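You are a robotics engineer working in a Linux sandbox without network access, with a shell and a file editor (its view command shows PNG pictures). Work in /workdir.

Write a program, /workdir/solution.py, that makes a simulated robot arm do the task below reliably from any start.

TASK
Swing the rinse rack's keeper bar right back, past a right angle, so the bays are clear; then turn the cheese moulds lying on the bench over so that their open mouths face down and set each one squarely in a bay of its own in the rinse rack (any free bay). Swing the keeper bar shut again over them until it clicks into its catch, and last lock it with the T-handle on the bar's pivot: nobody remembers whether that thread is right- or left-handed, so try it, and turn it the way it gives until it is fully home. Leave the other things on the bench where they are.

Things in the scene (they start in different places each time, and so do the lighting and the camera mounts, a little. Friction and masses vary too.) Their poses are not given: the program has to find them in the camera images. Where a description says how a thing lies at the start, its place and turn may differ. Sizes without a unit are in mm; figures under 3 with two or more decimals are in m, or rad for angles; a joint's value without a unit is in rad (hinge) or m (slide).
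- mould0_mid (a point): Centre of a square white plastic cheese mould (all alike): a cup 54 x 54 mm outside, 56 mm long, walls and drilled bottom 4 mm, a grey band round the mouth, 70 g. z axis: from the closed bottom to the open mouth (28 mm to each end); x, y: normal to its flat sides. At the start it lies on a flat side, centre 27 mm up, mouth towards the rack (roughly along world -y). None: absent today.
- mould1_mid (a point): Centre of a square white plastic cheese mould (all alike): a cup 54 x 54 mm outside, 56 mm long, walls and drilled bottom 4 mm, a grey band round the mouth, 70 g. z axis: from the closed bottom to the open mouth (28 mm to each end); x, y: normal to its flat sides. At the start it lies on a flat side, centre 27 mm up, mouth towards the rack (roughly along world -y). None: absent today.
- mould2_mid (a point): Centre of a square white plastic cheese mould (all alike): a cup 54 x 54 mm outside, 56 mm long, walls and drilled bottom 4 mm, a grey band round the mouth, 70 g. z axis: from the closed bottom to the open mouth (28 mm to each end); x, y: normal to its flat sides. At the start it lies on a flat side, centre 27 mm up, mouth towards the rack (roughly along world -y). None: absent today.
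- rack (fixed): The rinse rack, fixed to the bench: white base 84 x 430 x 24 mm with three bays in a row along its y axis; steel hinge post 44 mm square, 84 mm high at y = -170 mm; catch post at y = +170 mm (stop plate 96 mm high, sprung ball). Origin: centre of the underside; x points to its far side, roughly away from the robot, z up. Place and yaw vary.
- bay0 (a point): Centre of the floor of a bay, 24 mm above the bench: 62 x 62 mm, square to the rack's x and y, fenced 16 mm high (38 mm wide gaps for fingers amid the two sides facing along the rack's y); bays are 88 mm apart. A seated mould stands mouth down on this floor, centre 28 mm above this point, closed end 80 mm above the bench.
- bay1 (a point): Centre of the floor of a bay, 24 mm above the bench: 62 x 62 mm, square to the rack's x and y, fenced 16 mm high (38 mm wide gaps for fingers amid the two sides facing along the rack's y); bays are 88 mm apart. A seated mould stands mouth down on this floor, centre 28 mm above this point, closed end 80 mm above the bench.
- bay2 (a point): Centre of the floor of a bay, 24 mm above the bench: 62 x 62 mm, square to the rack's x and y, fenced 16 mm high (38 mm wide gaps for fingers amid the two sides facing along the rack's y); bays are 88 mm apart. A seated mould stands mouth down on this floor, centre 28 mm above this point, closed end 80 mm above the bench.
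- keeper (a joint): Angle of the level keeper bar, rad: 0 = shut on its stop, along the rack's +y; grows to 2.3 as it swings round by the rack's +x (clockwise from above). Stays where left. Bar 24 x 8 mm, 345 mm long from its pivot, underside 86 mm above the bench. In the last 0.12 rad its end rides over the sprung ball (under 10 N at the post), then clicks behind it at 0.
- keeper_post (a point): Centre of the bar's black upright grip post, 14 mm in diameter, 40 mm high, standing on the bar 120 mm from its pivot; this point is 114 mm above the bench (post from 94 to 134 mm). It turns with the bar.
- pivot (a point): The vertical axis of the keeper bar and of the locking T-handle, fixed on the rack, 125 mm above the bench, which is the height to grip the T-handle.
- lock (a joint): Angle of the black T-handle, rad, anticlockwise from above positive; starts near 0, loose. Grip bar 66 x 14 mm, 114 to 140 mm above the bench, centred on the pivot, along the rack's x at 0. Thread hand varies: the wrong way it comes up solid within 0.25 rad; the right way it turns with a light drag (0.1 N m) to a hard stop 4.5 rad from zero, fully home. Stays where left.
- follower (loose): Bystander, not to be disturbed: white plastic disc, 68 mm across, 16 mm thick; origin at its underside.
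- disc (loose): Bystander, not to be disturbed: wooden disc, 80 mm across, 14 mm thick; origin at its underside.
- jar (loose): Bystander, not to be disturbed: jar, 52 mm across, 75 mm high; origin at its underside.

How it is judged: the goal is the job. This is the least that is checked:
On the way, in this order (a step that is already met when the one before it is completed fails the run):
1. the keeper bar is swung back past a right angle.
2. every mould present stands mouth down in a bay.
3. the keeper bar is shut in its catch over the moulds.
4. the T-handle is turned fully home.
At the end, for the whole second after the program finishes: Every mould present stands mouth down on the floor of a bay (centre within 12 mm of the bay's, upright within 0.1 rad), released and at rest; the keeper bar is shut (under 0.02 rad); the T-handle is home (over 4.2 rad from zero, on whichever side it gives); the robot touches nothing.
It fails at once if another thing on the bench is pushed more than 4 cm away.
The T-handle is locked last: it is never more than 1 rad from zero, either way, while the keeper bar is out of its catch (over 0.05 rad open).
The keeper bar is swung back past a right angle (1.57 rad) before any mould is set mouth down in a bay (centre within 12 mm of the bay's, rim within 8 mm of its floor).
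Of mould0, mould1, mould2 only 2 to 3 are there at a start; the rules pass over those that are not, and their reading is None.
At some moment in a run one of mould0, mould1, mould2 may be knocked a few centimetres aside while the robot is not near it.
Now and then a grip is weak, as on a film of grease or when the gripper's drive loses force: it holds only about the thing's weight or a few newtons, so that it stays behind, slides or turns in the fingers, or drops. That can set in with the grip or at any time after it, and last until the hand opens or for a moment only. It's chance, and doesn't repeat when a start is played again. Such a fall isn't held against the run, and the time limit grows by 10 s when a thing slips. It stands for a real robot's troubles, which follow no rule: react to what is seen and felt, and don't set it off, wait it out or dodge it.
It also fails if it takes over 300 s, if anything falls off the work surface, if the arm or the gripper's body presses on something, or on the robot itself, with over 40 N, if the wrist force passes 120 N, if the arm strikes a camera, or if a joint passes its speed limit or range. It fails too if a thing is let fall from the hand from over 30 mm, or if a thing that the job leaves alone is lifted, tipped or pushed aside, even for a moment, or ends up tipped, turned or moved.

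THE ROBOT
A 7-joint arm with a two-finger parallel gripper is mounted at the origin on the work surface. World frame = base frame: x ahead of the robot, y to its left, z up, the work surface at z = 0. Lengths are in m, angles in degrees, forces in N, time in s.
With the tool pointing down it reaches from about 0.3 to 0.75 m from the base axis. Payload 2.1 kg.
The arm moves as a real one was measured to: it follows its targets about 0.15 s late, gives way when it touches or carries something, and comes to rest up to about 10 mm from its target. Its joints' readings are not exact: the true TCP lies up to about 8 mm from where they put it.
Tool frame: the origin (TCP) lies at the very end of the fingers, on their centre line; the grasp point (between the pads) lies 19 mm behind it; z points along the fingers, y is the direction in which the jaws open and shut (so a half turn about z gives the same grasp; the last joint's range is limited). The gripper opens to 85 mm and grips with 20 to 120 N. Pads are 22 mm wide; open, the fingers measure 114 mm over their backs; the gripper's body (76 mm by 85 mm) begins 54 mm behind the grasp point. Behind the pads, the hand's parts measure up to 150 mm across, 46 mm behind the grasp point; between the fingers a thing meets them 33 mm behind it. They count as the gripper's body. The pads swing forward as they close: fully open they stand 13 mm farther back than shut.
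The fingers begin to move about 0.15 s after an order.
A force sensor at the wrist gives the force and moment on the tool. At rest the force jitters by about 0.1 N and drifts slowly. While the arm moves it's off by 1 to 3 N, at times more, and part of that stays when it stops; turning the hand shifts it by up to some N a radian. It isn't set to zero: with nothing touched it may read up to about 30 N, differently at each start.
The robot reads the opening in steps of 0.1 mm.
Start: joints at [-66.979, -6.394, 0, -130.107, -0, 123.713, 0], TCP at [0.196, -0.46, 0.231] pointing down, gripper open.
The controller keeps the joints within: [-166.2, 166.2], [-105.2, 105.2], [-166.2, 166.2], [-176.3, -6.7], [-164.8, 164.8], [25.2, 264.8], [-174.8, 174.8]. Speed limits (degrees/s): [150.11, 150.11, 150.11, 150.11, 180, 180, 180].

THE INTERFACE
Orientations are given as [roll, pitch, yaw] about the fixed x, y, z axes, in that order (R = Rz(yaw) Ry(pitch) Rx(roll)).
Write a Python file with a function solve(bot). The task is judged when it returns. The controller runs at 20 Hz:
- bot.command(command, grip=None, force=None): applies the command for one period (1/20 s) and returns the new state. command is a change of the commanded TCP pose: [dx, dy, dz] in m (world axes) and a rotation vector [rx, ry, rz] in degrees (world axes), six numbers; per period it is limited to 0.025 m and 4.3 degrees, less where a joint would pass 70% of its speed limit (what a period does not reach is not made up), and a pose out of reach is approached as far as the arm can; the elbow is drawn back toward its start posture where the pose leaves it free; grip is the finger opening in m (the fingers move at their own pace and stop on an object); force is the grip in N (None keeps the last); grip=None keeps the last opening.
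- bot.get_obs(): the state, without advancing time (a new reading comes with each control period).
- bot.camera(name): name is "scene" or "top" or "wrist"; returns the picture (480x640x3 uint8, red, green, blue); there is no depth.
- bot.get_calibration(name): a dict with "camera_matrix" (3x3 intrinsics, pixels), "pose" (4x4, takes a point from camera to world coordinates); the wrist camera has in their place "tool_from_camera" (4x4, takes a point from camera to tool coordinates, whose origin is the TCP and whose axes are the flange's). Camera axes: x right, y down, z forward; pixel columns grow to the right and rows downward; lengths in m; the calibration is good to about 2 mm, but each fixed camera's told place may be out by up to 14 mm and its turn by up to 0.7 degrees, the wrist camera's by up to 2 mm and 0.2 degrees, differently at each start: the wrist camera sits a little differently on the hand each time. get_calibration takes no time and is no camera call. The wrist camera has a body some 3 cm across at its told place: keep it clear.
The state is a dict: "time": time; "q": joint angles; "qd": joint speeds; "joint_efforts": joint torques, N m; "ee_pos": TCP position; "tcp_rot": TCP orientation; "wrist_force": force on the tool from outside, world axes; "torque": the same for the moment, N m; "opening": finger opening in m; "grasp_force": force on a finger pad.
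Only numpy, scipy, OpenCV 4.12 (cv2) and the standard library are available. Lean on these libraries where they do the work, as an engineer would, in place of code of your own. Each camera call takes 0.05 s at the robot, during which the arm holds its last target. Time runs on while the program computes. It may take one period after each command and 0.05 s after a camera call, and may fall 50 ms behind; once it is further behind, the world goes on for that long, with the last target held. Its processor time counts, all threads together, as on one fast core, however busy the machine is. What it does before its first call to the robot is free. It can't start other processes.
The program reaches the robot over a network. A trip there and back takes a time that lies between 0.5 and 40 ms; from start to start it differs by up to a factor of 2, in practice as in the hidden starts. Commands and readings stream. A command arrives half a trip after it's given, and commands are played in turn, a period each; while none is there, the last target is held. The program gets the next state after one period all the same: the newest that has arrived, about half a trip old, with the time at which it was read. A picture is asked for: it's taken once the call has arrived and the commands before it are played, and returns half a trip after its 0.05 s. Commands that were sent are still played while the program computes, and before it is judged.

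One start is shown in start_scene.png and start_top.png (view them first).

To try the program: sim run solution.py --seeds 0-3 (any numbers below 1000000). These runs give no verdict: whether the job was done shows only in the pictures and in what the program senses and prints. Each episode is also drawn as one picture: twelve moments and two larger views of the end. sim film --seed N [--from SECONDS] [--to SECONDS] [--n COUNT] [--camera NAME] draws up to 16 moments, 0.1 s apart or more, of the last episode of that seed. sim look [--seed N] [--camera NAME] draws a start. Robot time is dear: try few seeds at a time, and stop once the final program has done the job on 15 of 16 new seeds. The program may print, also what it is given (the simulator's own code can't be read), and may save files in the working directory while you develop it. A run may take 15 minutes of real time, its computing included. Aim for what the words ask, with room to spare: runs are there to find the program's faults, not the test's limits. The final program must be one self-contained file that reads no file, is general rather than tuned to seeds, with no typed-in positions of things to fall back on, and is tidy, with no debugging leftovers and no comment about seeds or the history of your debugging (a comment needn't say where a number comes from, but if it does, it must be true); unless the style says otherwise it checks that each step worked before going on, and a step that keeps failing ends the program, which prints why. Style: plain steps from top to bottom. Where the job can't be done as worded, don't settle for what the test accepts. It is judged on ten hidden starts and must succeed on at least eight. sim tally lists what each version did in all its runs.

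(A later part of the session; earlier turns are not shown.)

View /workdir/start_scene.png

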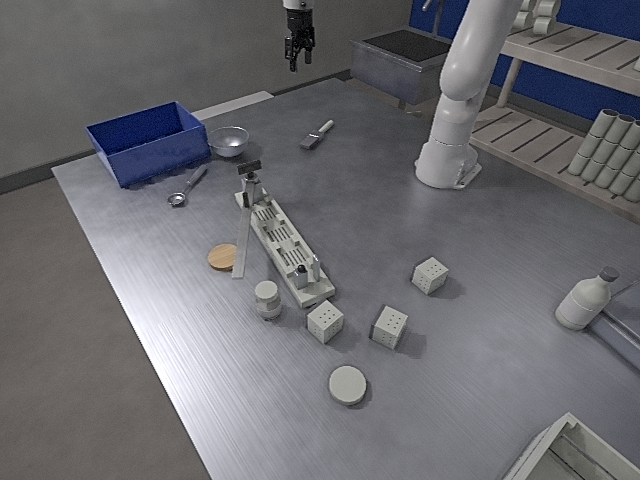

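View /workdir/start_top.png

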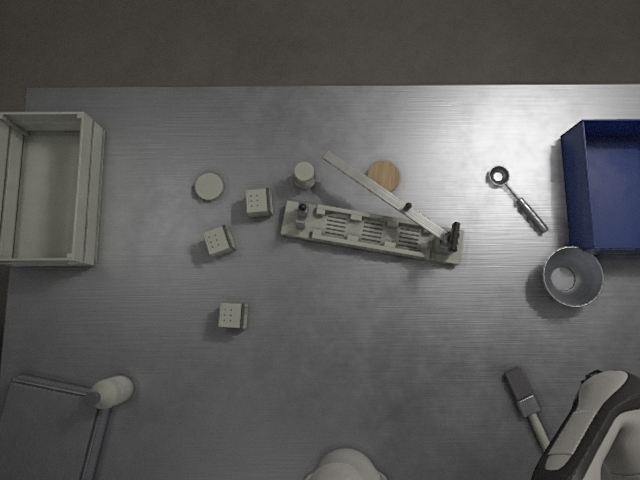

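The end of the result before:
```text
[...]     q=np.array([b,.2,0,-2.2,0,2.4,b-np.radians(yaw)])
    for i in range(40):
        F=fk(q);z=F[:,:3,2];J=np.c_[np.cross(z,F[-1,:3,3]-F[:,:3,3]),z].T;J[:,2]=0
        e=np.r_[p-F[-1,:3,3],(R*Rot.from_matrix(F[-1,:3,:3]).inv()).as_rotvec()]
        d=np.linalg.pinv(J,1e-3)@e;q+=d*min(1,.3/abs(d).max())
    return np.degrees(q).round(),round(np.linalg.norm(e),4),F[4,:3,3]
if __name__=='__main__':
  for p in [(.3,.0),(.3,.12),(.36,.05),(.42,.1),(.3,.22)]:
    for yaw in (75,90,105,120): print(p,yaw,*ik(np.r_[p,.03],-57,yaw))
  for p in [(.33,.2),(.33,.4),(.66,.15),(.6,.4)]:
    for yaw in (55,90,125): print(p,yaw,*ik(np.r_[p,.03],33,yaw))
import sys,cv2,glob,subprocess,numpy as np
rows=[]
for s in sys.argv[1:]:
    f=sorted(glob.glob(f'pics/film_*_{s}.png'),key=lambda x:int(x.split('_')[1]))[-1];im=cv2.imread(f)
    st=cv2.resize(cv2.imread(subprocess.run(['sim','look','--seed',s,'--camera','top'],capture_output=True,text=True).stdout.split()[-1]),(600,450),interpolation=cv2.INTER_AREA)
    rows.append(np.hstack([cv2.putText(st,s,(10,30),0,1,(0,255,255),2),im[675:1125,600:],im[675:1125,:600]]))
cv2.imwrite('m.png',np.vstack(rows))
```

```bash
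cd /workdir && sim run dbg.py --seeds 2001 2>&1 | tail -60; sim tally | tail -30
```

```text
seed 2001: stopped at 138.46 s: the arm or the gripper's body pressed on something with over 40 N (gripper body on lock_c1) (138.46 s, 3.64 s of it while the program computed)
  peaks (forces smoothed over 0.04 s; joint_speed as a share of its limit): {'wrist_N': 36.69, 'joint_speed': 0.57}
  printed:
       keeper 0.8520492 0.6000000000000001 [[0.6372 0.637 ]
     [0.6075 0.6076]]
       3.0 s  rack at [ 0.587 -0.194  0.004], keeper at 0.61 rad
       keeper 0.26028043 0.15000000000000005 [[0.0769 0.0615 0.0459]
     [0.1454 0.3761 0.395 ]]
      11.1 s  keeper at 0.145 rad
       keeper 0.76059127 1.9700000000000002 [[0.4965 0.2218]
     [1.9629 1.9861]]
      18.3 s  keeper at 1.963 rad
       bay [ 0.0015 -0.0834  0.025 ] 0.39542859035060673
       bay [0.     0.0042 0.0259] 0.3683122072594043
       bay [-0.0008  0.0935  0.026 ] 0.38189347810360497
       round 0.7640000000000006 0.05400000000000019 0.5274577140808105 0.27267438
       round 0.29000000000000015 0.5180000000000002 0.2471364140510559 0.114004895
      33.8 s  2 moulds found
       grasp [0.5235 0.1154 0.0323] [ 0. 33. 82.] 0.078
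       at [ 0.5835 -0.3377 -0.4336]
       in hand [0.7 3.3 1.6] [-1.9 -0.5  1.7]
       set down [0.4636 0.1242 0.0344] [  0. -57.  90.]
       in hand [-0.4 -0.3  0.3] [ 0.4 -0.7 -0.4]
      50.9 s  mould set down
       grasp [0.4697 0.1264 0.033 ] [ 0.  0. 88.] 0.078
       at [-0.0172  0.4728 -0.7524]
       in hand [1.4 1.9 1. ] [-0.4  0.6 -0. ]
       insert [ 1.   0.2 -0.6] [  0.8   0.3 100. ]
       offset [ 0.5 -2.9 27.2]
      63.3 s  mould seated
       grasp [0.5727 0.268  0.0334] [  0.  33. 109.] 0.078
       at [-1.1499  1.4514 -1.5136]
      71.1 s  the grip is weak or the mould slipped as it was lifted
       grasp [0.5767 0.2666 0.0332] [  0.  33. 109.] 0.078
       at [ 1.236   0.16   -0.3771]
      81.5 s  the grip is weak or the mould slipped as it was lifted
       grasp [0.5786 0.265  0.0339] [  0.   0. 108.] 0.078
       at [-0.0797 -1.0226 -0.657 ]
       in hand [2.1 1.7 1.1] [-0.8 -0.4 -0.6]
       set down [0.4636 0.1242 0.0339] [ 0. -0. 90.]
       in hand [0.1 0.1 0.1] [-0.2  0.   0.1]
      97.1 s  mould set down
       grasp [0.4702 0.1279 0.0316] [ 0. 33. 91.] 0.078
       at [ 0.1541  0.2845 -0.9314]
       in hand [0.7 2.7 1.7] [-1.5 -0.2  1.6]
       set down [0.4636 0.1242 0.035 ] [  0. -57.  90.]
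       in hand [-0.2 -0.1  0.4] [ 0.1 -0.6 -0.1]
     111.9 s  mould set down
       grasp [0.4684 0.1264 0.0327] [ 0.  0. 88.] 0.078
       at [ 0.5175  0.546  -0.9882]
       in hand [1.  2.5 0.8] [-0.6 -0.4  0.2]
       insert [ 0.3 -1.  -0.2] [  1.4   0.5 100. ]
       offset [-1.7 -2.6 26.5]
     124.5 s  mould seated
seed 2001 drawn, picture: /workdir/pics/film_28_2001.png
1 run
version 1, explore.py: 1 runs, on seeds 0; peak wrist force 2 N, highest fall 0 mm, largest shift of a thing to be left alone 0 mm
version 2, explore2.py: 1 runs, on seeds 0; peak wrist force 2 N, highest fall 0 mm, largest shift of a thing to be left alone 0 mm
version 3, dbg.py: 1 runs, on seeds 1; peak wrist force 22 N, highest fall 0 mm, largest shift of a thing to be left alone 0 mm
version 4, exp.py: 1 runs, on seeds 1; peak wrist force 12 N, highest fall 0 mm, largest shift of a thing to be left alone 0 mm
version 5, exp.py: 1 runs, on seeds 2; peak wrist force 2 N, highest fall 0 mm, largest shift of a thing to be left alone 0 mm
version 6, dbg.py: 2 runs, on seeds 0,27; peak wrist force 16 N, highest fall 0 mm, largest shift of a thing to be left alone 0 mm
version 7, dbg.py: 3 runs, on seeds 27-28,34; peak wrist force 18 N, highest fall 0 mm, largest shift of a thing to be left alone 0 mm
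version 8, sab1.py: 1 runs, on seeds 2; peak wrist force 11 N, highest fall 0 mm, largest shift of a thing to be left alone 0 mm
version 9, sab2.py: 1 runs, on seeds 5; peak wrist force 13 N, highest fall 1 mm, largest shift of a thing to be left alone 0 mm
version 10, solution.py: 10 runs, on seeds 1000-1009; peak wrist force 20 N, highest fall 0 mm, largest shift of a thing to be left alone 3 mm
version 11, solution.py as it stands: 5 runs, on seeds 2000-2004; peak wrist force 54 N, highest fall 0 mm, largest shift of a thing to be left alone 0 mm
version 12, dbg.py: 1 runs, on seeds 2001; peak wrist force 37 N, highest fall 0 mm, largest shift of a thing to be left alone 0 mm
```

```bash
cd /workdir && ls -t d/*.pkl | head -3; sim film --seed 2001 --from 3 --to 18 --n 16 | tail -1;  sim film --seed 2001 --from 125 --to 139 --n 16 | tail -1
```

```text
d/run_2100.pkl
d/run_5454.pkl
d/run_4231.pkl
picture: /workdir/pics/part_0_2001.png
picture: /workdir/pics/part_1_2001.png
```

View /workdir/pics/part_0_2001.png

View /workdir/pics/part_1_2001.png

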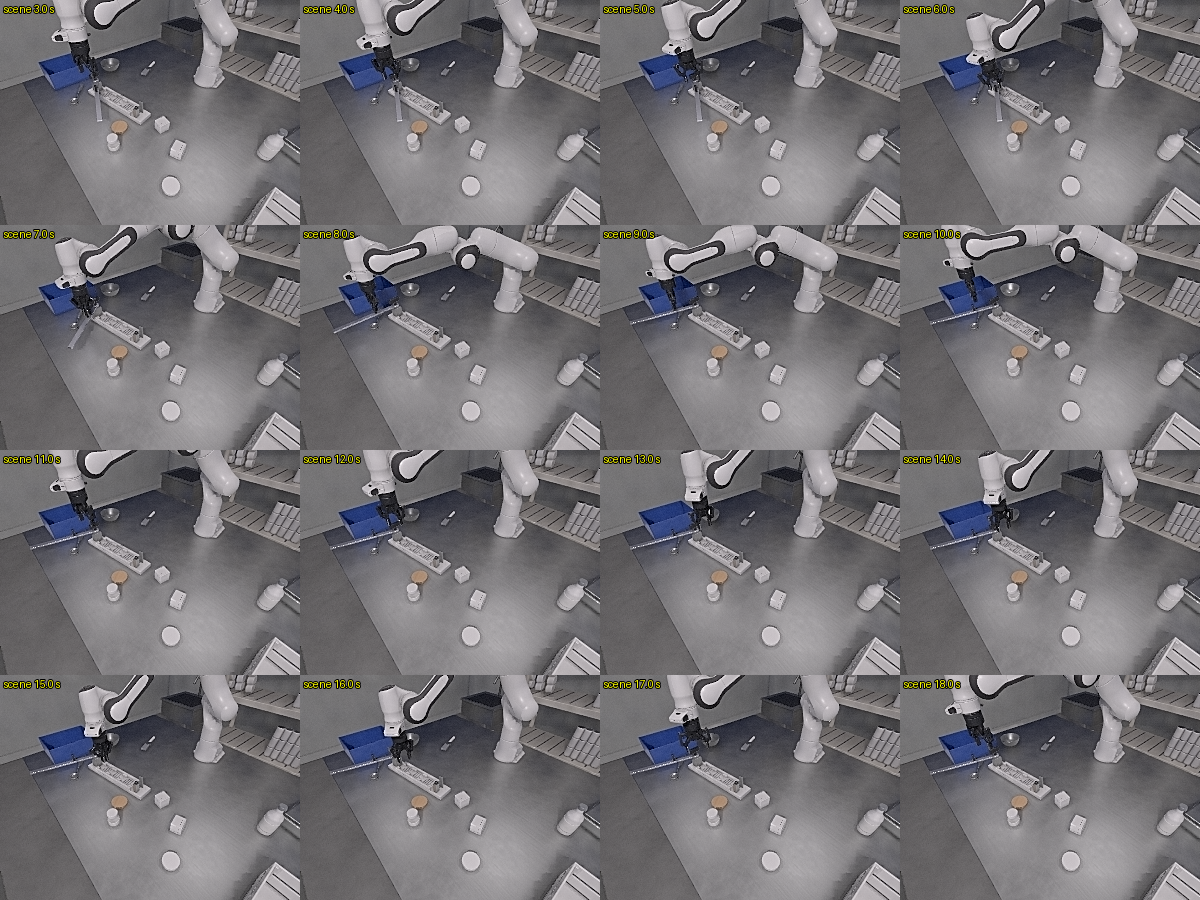

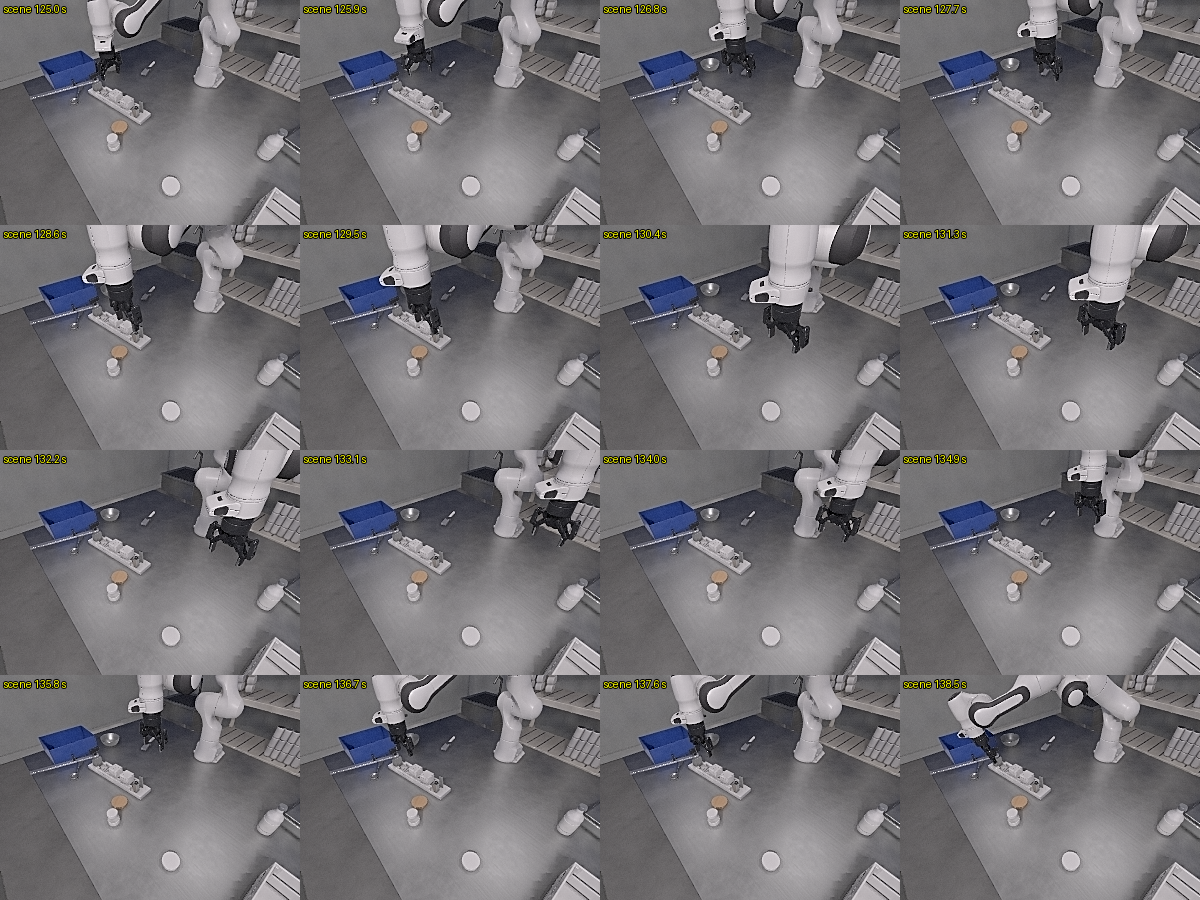

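```bash
cd /workdir && ls -lt d/*.pkl | head -2; cat dev.py; cat > t20.py <<'E'
from kin import *
import solution as S
np.set_printoptions(precision=3,suppress=True,linewidth=160)
for (x,y,yaw) in [(.587,-.194,10),(.60,-.2,12),(.6,-.2,-12),(.57,-.164,10),(.45,-.05,0)]:
    rack=S.frame((x,y,0),S.Z*yaw*S.DEG); piv=rack@S.frame(S.Y*S.PIVOT_Y)
    print(x,y,yaw,'pivot',piv[:2,3],ik(piv[:3,3]+[0,0,.165],0,yaw)[:2],'view',ik(S.rack_viewpoint(rack)[:3],0,yaw)[:2])
    for a in (0,.6,1.2,1.6,1.8,2.0,2.3):
        p=S.apply(piv@S.frame(rotvec=-S.Z*a),(0,.12,.11))
        print('  ',a,p,np.hypot(*p[:2]).round(3),*ik(p,0,yaw+90-np.degrees(a))[:2],*ik(p+[0,0,.05],0,yaw+90-np.degrees(a))[:2])
E
python3 t20.py
```

```text
-rw-r--r-- 1 agent agent 63795228 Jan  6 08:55 d/run_2100.pkl
-rw-r--r-- 1 agent agent 59933039 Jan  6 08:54 d/run_5454.pkl
import numpy as np, cv2, pickle
from scipy.spatial.transform import Rotation as Rot
np.set_printoptions(precision=4,suppress=True,linewidth=150)
def T_of(o):
    T=np.eye(4);T[:3,:3]=Rot.from_euler('xyz',o['tcp_rot'],degrees=True).as_matrix();T[:3,3]=o['ee_pos'];return T
def rect(im,K,T,c,z,res,size,yaw=0):
    cs,sn=np.cos(yaw),np.sin(yaw)
    A=np.array([[cs*res,sn*res,0],[sn*res,-cs*res,0],[0,0,0],[0,0,1.]])
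    A[:3,2]=np.array([c[0],c[1],z])-A[:3,0]*size[0]/2-A[:3,1]*size[1]/2
    H=K@np.linalg.inv(T)[:3]@A
    return cv2.warpPerspective(im,H,size,flags=cv2.WARP_INVERSE_MAP|cv2.INTER_CUBIC)
def back(K,T,u,z):
    d=T[:3,:3]@np.linalg.solve(K,[u[0],u[1],1]);return T[:3,3]+d*(z-T[2,3])/d[2]
0.587 -0.194 10 pivot [ 0.617 -0.361] (array([-30.,  35.,  -0., -83.,   0., 117., -40.]), np.float64(0.0)) view (array([-19.,  37.,  -0., -70.,   0., 107., -29.]), np.float64(0.0))
   0 [ 0.596 -0.243  0.11 ] 0.643 [ -22.   26.   -0. -105.    0.  131. -122.] 0.0 [ -22.   22.   -0. -103.    0.  125. -122.] 0.0
   0.6 [ 0.666 -0.252  0.11 ] 0.712 [-21.  38.  -0. -86.   0. 123. -86.] 0.0 [-21.  34.   0. -84.   0. 118. -86.] 0.0
   1.2 [ 0.719 -0.299  0.11 ] 0.779 [-23.  54.  -0. -58.  -0. 111. -54.] 0.0 [-23.  52.  -0. -54.   0. 106. -54.] 0.0
   1.6 [ 0.735 -0.344  0.11 ] 0.812 [-25.  71.  -0. -27.   0.  98. -33.] 0.0064 [-25.  69.  -0. -23.  -0.  92. -33.] 0.0172
   1.8 [ 0.736 -0.368  0.11 ] 0.823 [-27.  73.  -0. -23.   0.  96. -23.] 0.0229 [-27.  69.  -0. -23.   0.  92. -23.] 0.0285
   2.0 [ 0.733 -0.392  0.11 ] 0.831 [-28.  73.   0. -23.  -0.  96. -14.] 0.0305 [-28.  69.  -0. -23.  -0.  92. -14.] 0.036
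   2.3 [ 0.719 -0.425  0.11 ] 0.835 [-31.  73.  -0. -23.   0.  96.   1.] 0.0343 [-31.  69.  -0. -23.   0.  92.   1.] 0.0398
0.6 -0.2 12 pivot [ 0.635 -0.366] (array([-30.,  39.,  -0., -76.,   0., 114., -42.]), np.float64(0.0)) view (array([-19.,  41.,   0., -64.,  -0., 105., -31.]), np.float64(0.0))
   0 [ 0.61  -0.249  0.11 ] 0.659 [ -22.   28.   -0. -101.    0.  130. -124.] 0.0 [ -22.   25.   -0.  -99.    0.  124. -124.] 0.0
   0.6 [ 0.681 -0.255  0.11 ] 0.727 [-21.  41.  -0. -81.   0. 121. -88.] 0.0 [-21.  37.   0. -78.   0. 116. -88.] 0.0
   1.2 [ 0.736 -0.3    0.11 ] 0.795 [-22.  60.  -0. -46.  -0. 106. -55.] 0.0 [-22.  60.   0. -40.  -0.  99. -55.] 0.0
   1.6 [ 0.753 -0.345  0.11 ] 0.829 [-25.  73.  -0. -23.   0.  96. -35.] 0.0282 [-25.  69.   0. -23.  -0.  92. -35.] 0.0338
   1.8 [ 0.755 -0.369  0.11 ] 0.84 [-26.  73.   0. -23.  -0.  96. -25.] 0.0402 [-26.  69.   0. -23.  -0.  92. -25.] 0.0456
   2.0 [ 0.752 -0.392  0.11 ] 0.849 [-28.  73.   0. -23.  -0.  96. -15.] 0.0483 [-28.  69.  -0. -23.   0.  92. -15.] 0.0537
   2.3 [ 0.739 -0.426  0.11 ] 0.853 [-30.  73.   0. -23.  -0.  96.  -0.] 0.053 [-30.  70.   0. -23.  -0.  92.  -0.] 0.0583
0.6 -0.2 -12 pivot [ 0.565 -0.366] (array([-33.,  27.,  -0., -95.,   0., 122., -21.]), np.float64(0.0)) view (array([-22.,  38.,   0., -68.,  -0., 106., -10.]), np.float64(0.0))
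   0 [ 0.59  -0.249  0.11 ] 0.64 [ -23.   25.    0. -106.    0.  132. -101.] 0.0 [ -23.   21.    0. -104.    0.  126. -101.] 0.0
   0.6 [ 0.652 -0.283  0.11 ] 0.711 [-24.  37.   0. -86.   0. 124. -67.] 0.0 [-24.  34.  -0. -84.   0. 118. -67.] 0.0
   1.2 [ 0.683 -0.347  0.11 ] 0.766 [-27.  50.  -0. -65.   0. 114. -36.] 0.0 [-27.  47.  -0. -62.   0. 109. -36.] 0.0
   1.6 [ 0.681 -0.395  0.11 ] 0.787 [-30.  57.  -0. -52.   0. 109. -16.] 0.0 [-30.  55.  -0. -48.   0. 103. -16.] 0.0
   1.8 [ 0.673 -0.417  0.11 ] 0.792 [-32.  59.   0. -49.  -0. 107.  -7.] 0.0 [-32.  58.  -0. -43.   0. 101.  -7.] 0.0
   2.0 [ 0.661 -0.438  0.11 ] 0.793 [-34.  59.   0. -48.  -0. 107.   3.] 0.0 [-34.  58.  -0. -42.   0. 100.   3.] 0.0
   2.3 [ 0.636 -0.463  0.11 ] 0.786 [-36.  56.  -0. -53.  -0. 109.  18.] 0.0 [-36.  55.   0. -48.  -0. 103.  18.] 0.0
0.57 -0.164 10 pivot [ 0.6   -0.331] (array([-29.,  29.,   0., -92.,  -0., 121., -39.]), np.float64(0.0)) view (array([-17.,  31.,   0., -80.,  -0., 111., -27.]), np.float64(0.0))
   0 [ 0.579 -0.213  0.11 ] 0.617 [ -20.   22.    0. -112.    0.  134. -120.] 0.0 [ -20.   18.   -0. -110.    0.  128. -120.] 0.0
   0.6 [ 0.649 -0.222  0.11 ] 0.686 [-19.  33.  -0. -94.   0. 127. -85.] 0.0 [-19.  29.  -0. -92.   0. 121. -85.] 0.0
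   1.2 [ 0.702 -0.269  0.11 ] 0.752 [-21.  46.  -0. -71.   0. 117. -52.] 0.0 [-21.  43.  -0. -68.   0. 112. -52.] 0.0
   1.6 [ 0.718 -0.314  0.11 ] 0.784 [-24.  55.   0. -55.  -0. 110. -32.] 0.0 [-24.  54.  -0. -50.   0. 104. -32.] 0.0
   1.8 [ 0.719 -0.338  0.11 ] 0.795 [-25.  60.  -0. -46.   0. 106. -22.] 0.0 [-25.  60.  -0. -40.   0.  99. -22.] 0.0
   2.0 [ 0.716 -0.362  0.11 ] 0.802 [-27.  65.  -0. -38.   0. 102. -12.] 0.0 [-27.  67.   0. -27.  -0.  94. -12.] 0.0024
   2.3 [ 0.702 -0.395  0.11 ] 0.805 [-29.  69.   0. -29.  -0.  99.   2.] 0.0 [-29.  66.  -0. -28.   0.  94.   2.] 0.0124
0.45 -0.05 0 pivot [ 0.45 -0.22] (array([ -26.,   -1.,    0., -134.,   -0.,  134.,  -26.]), np.float64(0.0)) view (array([ -11.,    4.,    0., -119.,    0.,  123.,  -11.]), np.float64(0.0))
   0 [ 0.45 -0.1   0.11] 0.461 [ -13.   -1.   -0. -144.    0.  144. -103.] 0.0 [ -13.   -7.   -0. -142.    0.  136. -103.] 0.0
   0.6 [ 0.518 -0.121  0.11 ] 0.532 [ -13.    9.    0. -130.    0.  140.  -69.] 0.0 [ -13.    4.   -0. -129.    0.  133.  -69.] 0.0
   1.2 [ 0.562 -0.177  0.11 ] 0.589 [ -17.   18.    0. -118.    0.  136.  -39.] 0.0 [ -17.   13.   -0. -116.    0.  130.  -39.] 0.0
   1.6 [ 0.57  -0.224  0.11 ] 0.612 [ -21.   21.   -0. -113.   -0.  134.  -20.] 0.0 [ -21.   17.    0. -111.   -0.  128.  -20.] 0.0
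   1.8 [ 0.567 -0.247  0.11 ] 0.618 [ -24.   22.    0. -111.   -0.  134.  -10.] 0.0 [ -24.   18.    0. -110.   -0.  127.  -10.] 0.0
   2.0 [ 0.559 -0.27   0.11 ] 0.621 [ -26.   22.   -0. -111.   -0.  133.   -1.] 0.0 [ -26.   18.   -0. -109.   -0.  127.   -1.] 0.0
   2.3 [ 0.539 -0.3    0.11 ] 0.617 [ -29.   22.    0. -112.    0.  134.   13.] 0.0 [ -29.   18.    0. -110.    0.  128.   13.] 0.0
```

```bash
cd /workdir && cat > t20.py <<'E'
from kin import *
import solution as S
np.set_printoptions(precision=3,suppress=True,linewidth=160)
for lean in (-20,-28):
 for (x,y,yaw) in [(.587,-.194,10),(.62,-.22,15),(.62,-.22,-15),(.44,-.03,-12),(.44,-.03,12)]:
    rack=S.frame((x,y,0),S.Z*yaw*S.DEG); piv=rack@S.frame(S.Y*S.PIVOT_Y)
    print(lean,x,y,yaw,'view',ik(S.rack_viewpoint(rack)[:3],0,yaw)[:2])
    for a in (0,.6,1.2,1.6,2.0,2.3):
        p=S.apply(piv@S.frame(rotvec=-S.Z*a),(0,.125,.11))
        print('  ',a,np.hypot(*p[:2]).round(3),*ik(p,lean,yaw+90-np.degrees(a))[:2],*ik(p+[0,0,.05],lean,yaw+90-np.degrees(a))[:2])
for s in S.SWEEP+S.WIDE_SWEEP: print(s,ik(np.r_[s,.27],0,0)[:2])
E
python3 t20.py; cat t2.py; ls d/*.pkl; python3 -c "
import solution as S,numpy as np
print(S.tool_frame(np.array([0,0,0,0,-.4,0])))"
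```

```text
-20 0.587 -0.194 10 view (array([-19.,  37.,  -0., -70.,   0., 107., -29.]), np.float64(0.0))
   0 0.641 [ -28.   35.    0.  -90.   17.  111. -136.] 0.0 [ -28.   31.    0.  -88.   16.  106. -134.] 0.0
   0.6 0.713 [ -27.   39.    0.  -85.   24.  121. -105.] 0.0 [ -27.   35.    0.  -84.   22.  116. -103.] 0.0
   1.2 0.782 [-27.  44.  -0. -80.  23. 132. -72.] 0.0 [-27.  40.   0. -78.  21. 127. -70.] 0.0
   1.6 0.816 [-27.  47.   0. -76.  17. 138. -47.] 0.0 [-28.  43.   0. -75.  16. 133. -45.] 0.0
   2.0 0.836 [-29.  48.   0. -74.   8. 141. -20.] 0.0 [-29.  45.  -0. -73.   7. 137. -19.] 0.0
   2.3 0.84 [-31.  49.  -0. -73.  -1. 142.   2.] 0.0 [-30.  45.   0. -72.  -1. 137.   2.] 0.0
-20 0.62 -0.22 15 view (array([-19.,  50.,   0., -49.,  -0.,  98., -34.]), np.float64(0.0))
   0 0.684 [ -28.   45.    0.  -72.   15.  103. -138.] 0.0 [ -28.   42.   -0.  -69.   15.   97. -137.] 0.0
   0.6 0.754 [ -27.   50.    0.  -66.   21.  112. -106.] 0.0 [ -27.   47.    0.  -64.   21.  107. -105.] 0.0
   1.2 0.825 [-27.  56.  -0. -58.  21. 121. -73.] 0.0 [-27.  53.   0. -55.  20. 116. -71.] 0.0
   1.6 0.862 [-28.  61.  -0. -50.  16. 125. -49.] 0.0 [-28.  58.  -0. -48.  15. 121. -47.] 0.0
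   2.0 0.885 [-29.  65.   0. -44.   8. 128. -23.] 0.0 [-29.  63.   0. -41.   8. 122. -22.] 0.0
   2.3 0.892 [-30.  67.   0. -41.   1. 128.  -4.] 0.0 [-30.  64.   0. -38.   1. 122.  -4.] 0.0
-20 0.62 -0.22 -15 view (array([-23.,  46.,   0., -56.,  -0., 101.,  -8.]), np.float64(0.0))
   0 0.663 [ -30.   33.   -0.  -94.   22.  120. -117.] 0.0 [ -30.   29.   -0.  -92.   21.  115. -115.] 0.0
   0.6 0.736 [-29.  38.   0. -89.  25. 131. -86.] 0.0 [-30.  34.   0. -88.  23. 126. -84.] 0.0
   1.2 0.792 [-30.  42.  -0. -84.  19. 141. -50.] 0.0 [-31.  38.  -0. -83.  17. 136. -48.] 0.0
   1.6 0.813 [-32.  44.   0. -82.   9. 145. -22.] 0.0 [-32.  40.   0. -81.   8. 140. -21.] 0.0
   2.0 0.817 [-34.  44.   0. -82.  -3. 146.   8.] 0.0 [-34.  40.   0. -81.  -3. 141.   7.] 0.0
   2.3 0.809 [-36.  43.  -0. -83. -12. 144.  30.] 0.0 [-36.  39.   0. -82. -11. 139.  28.] 0.0
-20 0.44 -0.03 -12 view (array([ -12.,    0.,   -0., -124.,    0.,  124.,    0.]), np.float64(0.0))
   0 0.437 [ -18.   -2.   -0. -146.   30.  138. -120.] 0.0 [ -19.   -8.   -0. -145.   27.  131. -115.] 0.0
   0.6 0.507 [ -17.    3.    0. -143.   37.  151.  -92.] 0.0 [ -18.   -4.    0. -142.   31.  144.  -86.] 0.0
   1.2 0.557 [ -18.    7.    0. -140.   32.  163.  -57.] 0.0 [ -20.    1.   -0. -140.   24.  156.  -50.] 0.0
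   1.6 0.573 [ -22.    9.    0. -140.   15.  168.  -23.] 0.0 [ -23.    2.   -0. -140.   10.  161.  -19.] 0.0
   2.0 0.573 [ -29.    9.   -0. -140.  -13.  169.   20.] 0.0 [ -28.    2.   -0. -140.   -9.  161.   17.] 0.0
   2.3 0.563 [ -32.    8.   -0. -140.  -29.  165.   48.] 0.0 [ -31.    1.   -0. -140.  -21.  158.   41.] 0.0
-20 0.44 -0.03 12 view (array([  -7.,    3.,    0., -120.,    0.,  124.,  -19.]), np.float64(0.0))
   0 0.455 [ -17.    5.   -0. -136.   22.  129. -135.] 0.0 [ -18.   -1.   -0. -134.   20.  122. -132.] 0.0
   0.6 0.529 [ -15.    9.   -0. -133.   32.  140. -108.] 0.0 [ -16.    3.   -0. -132.   28.  134. -103.] 0.0
   1.2 0.594 [ -15.   13.   -0. -129.   33.  152.  -77.] 0.0 [ -16.    8.   -0. -128.   28.  146.  -72.] 0.0
   1.6 0.623 [ -17.   16.    0. -128.   27.  160.  -51.] 0.0 [ -18.   10.   -0. -127.   21.  154.  -46.] 0.0
   2.0 0.638 [ -20.   17.   -0. -128.   10.  164.  -17.] 0.0 [ -21.   11.   -0. -127.    7.  158.  -15.] 0.0
   2.3 0.638 [ -24.   17.    0. -128.   -7.  165.   13.] 0.0 [ -24.   12.    0. -127.   -6.  158.   11.] 0.0
-28 0.587 -0.194 10 view (array([-19.,  37.,  -0., -70.,   0., 107., -29.]), np.float64(0.0))
   0 0.641 [ -30.   40.    0.  -82.   21.  102. -138.] 0.0 [ -30.   37.    0.  -80.   21.   97. -137.] 0.0
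   0.6 0.713 [ -29.   40.    0.  -84.   32.  118. -112.] 0.0 [ -29.   37.   -0.  -83.   31.  113. -109.] 0.0
   1.2 0.782 [-28.  42.   0. -84.  35. 136. -83.] 0.0 [-28.  38.   0. -84.  33. 132. -80.] 0.0
   1.6 0.816 [-28.  43.   0. -84.  31. 147. -59.] 0.0 [-28.  39.   0. -84.  28. 143. -56.] 0.0
   2.0 0.836 [-29.  45.   0. -84.  16. 156. -27.] 0.0 [-29.  40.  -0. -84.  14. 151. -25.] 0.0
   2.3 0.84 [-31.  45.   0. -85.  -2. 158.   3.] 0.0 [-31.  41.   0. -84.  -1. 153.   2.] 0.0
-28 0.62 -0.22 15 view (array([-19.,  50.,   0., -49.,  -0.,  98., -34.]), np.float64(0.0))
   0 0.684 [ -30.   53.   -0.  -59.   19.   91. -139.] 0.0 [ -31.   51.   -0.  -55.   19.   86. -138.] 0.0
   0.6 0.754 [ -30.   52.    0.  -63.   29.  108. -111.] 0.0 [ -30.   49.    0.  -61.   28.  103. -109.] 0.0
   1.2 0.825 [-28.  53.  -0. -65.  32. 126. -82.] 0.0 [-29.  50.   0. -64.  30. 122. -79.] 0.0
   1.6 0.862 [-28.  55.  -0. -64.  27. 137. -59.] 0.0 [-28.  51.  -0. -64.  25. 133. -56.] 0.0
   2.0 0.885 [-29.  56.  -0. -64.  16. 145. -30.] 0.0 [-29.  52.   0. -63.  14. 141. -29.] 0.0
   2.3 0.892 [-30.  57.  -0. -64.   3. 148.  -5.] 0.0 [-30.  53.  -0. -63.   2. 144.  -5.] 0.0
-28 0.62 -0.22 -15 view (array([-23.,  46.,   0., -56.,  -0., 101.,  -8.]), np.float64(0.0))
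   0 0.663 [ -33.   36.   -0.  -90.   29.  114. -123.] 0.0 [ -33.   32.    0.  -89.   28.  109. -120.] 0.0
   0.6 0.736 [-31.  37.   0. -91.  37. 131. -96.] 0.0 [-32.  33.   0. -90.  34. 127. -93.] 0.0
   1.2 0.792 [-31.  39.   0. -91.  33. 149. -63.] 0.0 [-31.  35.  -0. -91.  30. 145. -59.] 0.0
   1.6 0.813 [-32.  41.   0. -91.  19. 158. -31.] 0.0 [-32.  36.   0. -91.  16. 154. -28.] 0.0
   2.0 0.817 [-35.  41.   0. -92.  -7. 160.  11.] 0.0 [-34.  37.   0. -91.  -6. 156.  10.] 0.0
   2.3 0.809 [-36.  41.   0. -91. -24. 156.  41.] 0.0 [-36.  36.   0. -91. -21. 152.  37.] 0.0
-28 0.44 -0.03 -12 view (array([ -12.,    0.,   -0., -124.,    0.,  124.,    0.]), np.float64(0.0))
   0 0.437 [ -22.    0.   -0. -144.   39.  132. -129.] 0.0 [ -23.   -6.    0. -143.   35.  126. -124.] 0.0
   0.6 0.507 [ -19.    3.   -0. -143.   53.  149. -108.] 0.0 [ -20.   -4.    0. -143.   45.  144. -100.] 0.0
   1.2 0.557 [ -17.    7.   -0. -141.   62.  167.  -85.] 0.0 [ -18.   -0.    0. -143.   47.  163.  -70.] 0.0
   1.6 0.573 [ -17.    9.    0. -142.   55.  178.  -57.] 0.0 [ -21.    1.   -0. -145.   29.  173.  -35.] 0.0
   2.0 0.573 [ -35.   10.    0. -142.  -53.  179.   54.] 0.0 [ -31.    1.   -0. -145.  -26.  174.   31.] 0.0
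   2.3 0.563 [ -35.    8.    0. -141.  -62.  170.   78.] 0.0 [ -33.    0.   -0. -143.  -44.  166.   62.] 0.0
-28 0.44 -0.03 12 view (array([  -7.,    3.,    0., -120.,    0.,  124.,  -19.]), np.float64(0.0))
   0 0.455 [ -21.    9.   -0. -132.   27.  121. -141.] 0.0 [ -21.    4.   -0. -130.   26.  115. -138.] 0.0
   0.6 0.529 [ -18.   10.    0. -132.   42.  136. -119.] 0.0 [ -19.    5.   -0. -131.   38.  131. -113.] 0.0
   1.2 0.594 [ -16.   13.   -0. -131.   52.  153.  -95.] 0.0 [ -17.    7.   -0. -131.   45.  149.  -87.] 0.0
   1.6 0.623 [ -15.   15.    0. -130.   53.  165.  -75.] 0.0 [ -17.    9.   -0. -131.   41.  161.  -64.] 0.0
   2.0 0.638 [ -17.   17.   -0. -132.   34.  176.  -38.] 0.0 [ -19.   10.   -0. -133.   20.  171.  -25.] 0.0
   2.3 0.638 [ -27.   17.   -0. -133.  -28.  177.   30.] 0.0 [ -25.   10.    0. -133.  -15.  171.   19.] 0.0
(0.54, 0.05) (array([   5.,   -1.,    0., -118.,   -0.,  117.,    5.]), np.float64(0.0))
(0.7, 0.12) (array([ 10.,  30.,  -0., -74.,   0., 104.,  10.]), np.float64(0.0))
(0.62, 0.3) (array([ 26.,  25.,  -0., -82.,   0., 107.,  26.]), np.float64(0.0))
(0.48, 0.36) (array([  37.,    8.,    0., -106.,    0.,  114.,   37.]), np.float64(0.0))
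(0.34, 0.36) (array([  47.,   -9.,    0., -128.,    0.,  118.,   47.]), np.float64(0.0))
(0.38, 0.12) (array([  18.,  -27.,   -0., -144.,   -0.,  117.,   18.]), np.float64(0.0))
(0.4, -0.25) (array([ -32.,  -14.,    0., -132.,    0.,  118.,  -32.]), np.float64(0.0))
(0.58, -0.25) (array([-23.,  14.,  -0., -98.,   0., 112., -23.]), np.float64(0.0))
(0.7, -0.08) (array([ -7.,  29.,  -0., -76.,   0., 105.,  -7.]), np.float64(0.0))
(0.72, 0.2) (array([ 16.,  40.,   0., -57.,  -0.,  98.,  16.]), np.float64(0.0))
(0.55, 0.45) (array([ 39.,  30.,  -0., -74.,   0., 104.,  39.]), np.float64(0.0))
(0.38, 0.5) (array([ 53.,  13.,  -0., -99.,   0., 113.,  53.]), np.float64(0.0))
(0.26, 0.28) (array([  47.,  -30.,   -0., -146.,   -0.,  117.,   47.]), np.float64(0.0))
(0.48, 0.2) (array([  23.,   -5.,   -0., -123.,    0.,  118.,   23.]), np.float64(0.0))
(0.42, -0.05) (array([  -7.,  -22.,    0., -140.,    0.,  118.,   -7.]), np.float64(0.0))
from dbg import *
import pickle,sys
from dev import T_of
np.set_printoptions(precision=3,suppress=True,linewidth=200)
def views(f):
    cal,shots,log=pickle.load(open(f,'rb'))
    return [View(im,cal[n]['camera_matrix'],cal[n]['pose']) if n=='top' else View(im,cal[n]['camera_matrix'],T_of(o)@cal[n]['tool_from_camera'],T_of(o),o['opening']) for n,im,o in shots]
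if __name__=='__main__':
    V=views('d/run_1028.pkl');rack=refine_rack(V[1],find_rack(V[0]),.032,LEVEL)
    for i in (1,2,-4,-3,-2,-1): print(find_keeper(V[i],rack),find_handle(V[i],rack@frame(Y*PIVOT_Y),0))
    print(find_round_top(V[3:9],.188,.015,(.33,.65)))
d/ex2_503.pkl
d/ex_503.pkl
d/run_1028.pkl
d/run_2100.pkl
d/run_4231.pkl
d/run_5031.pkl
d/run_5454.pkl
d/run_7680.pkl
d/run_8209.pkl
[[ 9.21060994e-01 -4.76899926e-17  3.89418342e-01  0.00000000e+00]
 [ 0.00000000e+00 -1.00000000e+00 -1.22464680e-16  0.00000000e+00]
 [ 3.89418342e-01  1.12797440e-16 -9.21060994e-01  0.00000000e+00]
 [ 0.00000000e+00  0.00000000e+00  0.00000000e+00  1.00000000e+00]]
```

```bash
cd /workdir && cat > t21.py <<'E'
from t2 import *
import glob,io,contextlib
for f in ['d/run_2100.pkl','d/run_5454.pkl','d/run_1028.pkl','d/run_4231.pkl']:
    V=views(f);rack=refine_rack(V[1],find_rack(V[0]),.032,LEVEL);piv=rack@frame(Y*PIVOT_Y)
    print(f,rack[:3,3],V[1].K[0,0],apply(inv(rack),V[2].tool[:3,3]))
    for a in (0,.6,1.2,1.6,2,2.3):
        P=apply(piv@frame(rotvec=-Z*a),POST_TOP);print(a,V[2].project(P).mean(0),V[2].sees(P).mean())
    for i in (1,2,-4,-1):
        try: print(i,find_keeper(V[i],rack))
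        except Failure as e: print(i,e)
E
python3 t21.py
cat > t22.py <<'E'
from t2 import *
import subprocess
cal=pickle.load(open('d/run_2100.pkl','rb'))[0]['top'];R=[]
for s in range(5000,5060):
    im=cv2.imread(subprocess.run(['sim','look','--seed',str(s),'--camera','top'],capture_output=True,text=True).stdout.split()[-1])[...,::-1]
    im=cv2.resize(im,(640,480),interpolation=cv2.INTER_AREA)
    r=find_rack(View(np.ascontiguousarray(im),cal['camera_matrix'],cal['pose']));p=r@frame(Y*PIVOT_Y)
    R.append((s,*r[:2,3],heading(r)/DEG,np.hypot(*p[:2,3])+.12))
R=np.array(R);print(R[np.argsort(-R[:,4])][:12],R.min(0),R.max(0))
E
python3 t22.py
```

```text
d/run_2100.pkl [ 0.568 -0.091  0.004] 346.8867763337381 [ 0.102 -0.055  0.221]
0 [336.155  86.557] 1.0
0.6 [302.66  196.741] 1.0
1.2 [223.327 259.457] 1.0
1.6 [156.624 270.419] 1.0
2 [ 86.459 255.728] 1.0
2.3 [ 35.667 227.926] 1.0
   keeper 0.63421 0.9600000000000002 [[0.425 0.411 0.127]
 [0.979 0.98  0.359]]
1 0.97949007273027
   keeper 0.4716375 2.0000000000000004 [[0.266 0.132 0.109]
 [1.996 0.372 1.964]]
2 1.9961758207771148
   keeper 0.0 -0.06 []
-4 the wrist camera does not find the keeper bar
   keeper 0.41324273 0.07000000000000003 [[0.113 0.049]
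 [0.077 0.034]]
-1 0.07663066418222053
d/run_5454.pkl [ 0.566 -0.072  0.003] 346.8867763337381 [ 0.101 -0.055  0.22 ]
0 [335.212  88.823] 1.0
0.6 [301.715 198.737] 1.0
1.2 [222.319 261.353] 1.0
1.6 [155.513 272.297] 1.0
2 [ 85.216 257.591] 1.0
2.3 [ 34.327 229.769] 1.0
   keeper 0.7517574 0.7300000000000002 [[0.536 0.535]
 [0.736 0.736]]
1 0.7359181813679401
   keeper 0.6736493 2.0000000000000004 [[0.377 0.195]
 [1.999 1.967]]
2 1.99862410908168
   keeper 0.0 -0.06 []
-4 the wrist camera does not find the keeper bar
   keeper 0.38510224 0.05000000000000002 [[0.093]
 [0.051]]
-1 0.05069379538768404
d/run_1028.pkl [ 0.567 -0.078  0.003] 346.8867763337381 [ 0.092 -0.057  0.219]
0 [339.229 110.578] 1.0
0.6 [305.919 217.124] 1.0
1.2 [226.798 278.663] 1.0
1.6 [160.49  289.325] 0.4
2 [ 91.471 274.584] 1.0
2.3 [ 42.317 247.099] 1.0
   keeper 0.62064 0.8300000000000001 [[0.503 0.495 0.078]
 [0.831 0.831 0.786]]
1 0.8308843606508769
   keeper 0.4791596 2.0300000000000002 [[0.18  0.159 0.094]
 [2.026 2.027 0.381]]
2 2.0257946657941215
   keeper 0.5733701 1.3877787807814457e-17 [[ 0.338  0.315  0.125  0.09 ]
 [-0.002 -0.001  0.147  0.147]]
-4 -0.0018789392866631616
   keeper 0.5586977 1.3877787807814457e-17 [[ 0.281  0.263  0.131  0.059]
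 [-0.001  0.001  0.051 -0.046]]
-1 -0.001138549486420004
d/run_4231.pkl [ 0.52  -0.094  0.004] 346.8867763337381 [ 0.102 -0.055  0.22 ]
0 [335.819  86.521] 1.0
0.6 [302.325 196.919] 1.0
1.2 [222.915 259.749] 1.0
1.6 [156.091 270.777] 1.0
2 [ 85.715 256.133] 1.0
2.3 [ 34.695 228.33 ] 1.0
   keeper 0.8714638 0.9000000000000001 [[0.579 0.288]
 [0.924 0.893]]
1 0.923632387816907
   keeper 0.71537775 2.0000000000000004 [[0.437 0.291]
 [1.997 1.99 ]]
2 1.997409229387202
   keeper 0.80933446 -0.009999999999999988 [[ 0.472  0.079]
 [-0.008 -0.053]]
-4 -0.008413721691460818
   keeper 0.91966796 -0.009999999999999988 [[ 0.614  0.454]
 [ 0.002 -0.004]]
-1 0.0018224045790891097
[[5005.       0.567   -0.161    1.       0.779]
 [5043.       0.571   -0.087    6.       0.762]
 [5050.       0.539   -0.129    8.       0.756]
 [5053.       0.559   -0.097    6.       0.755]
 [5025.       0.569   -0.107   -1.       0.75 ]
 [5004.       0.551   -0.123    2.       0.749]
 [5040.       0.547   -0.135    1.       0.749]
 [5001.       0.569   -0.081    2.       0.747]
 [5047.       0.563   -0.099    1.       0.747]
 [5030.       0.541   -0.095    6.       0.738]
 [5034.       0.565   -0.099   -3.       0.738]
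 [5014.       0.571   -0.069   -1.       0.736]] [5000.       0.411   -0.199  -13.       0.555] [5059.       0.593    0.059    8.       0.779]
```

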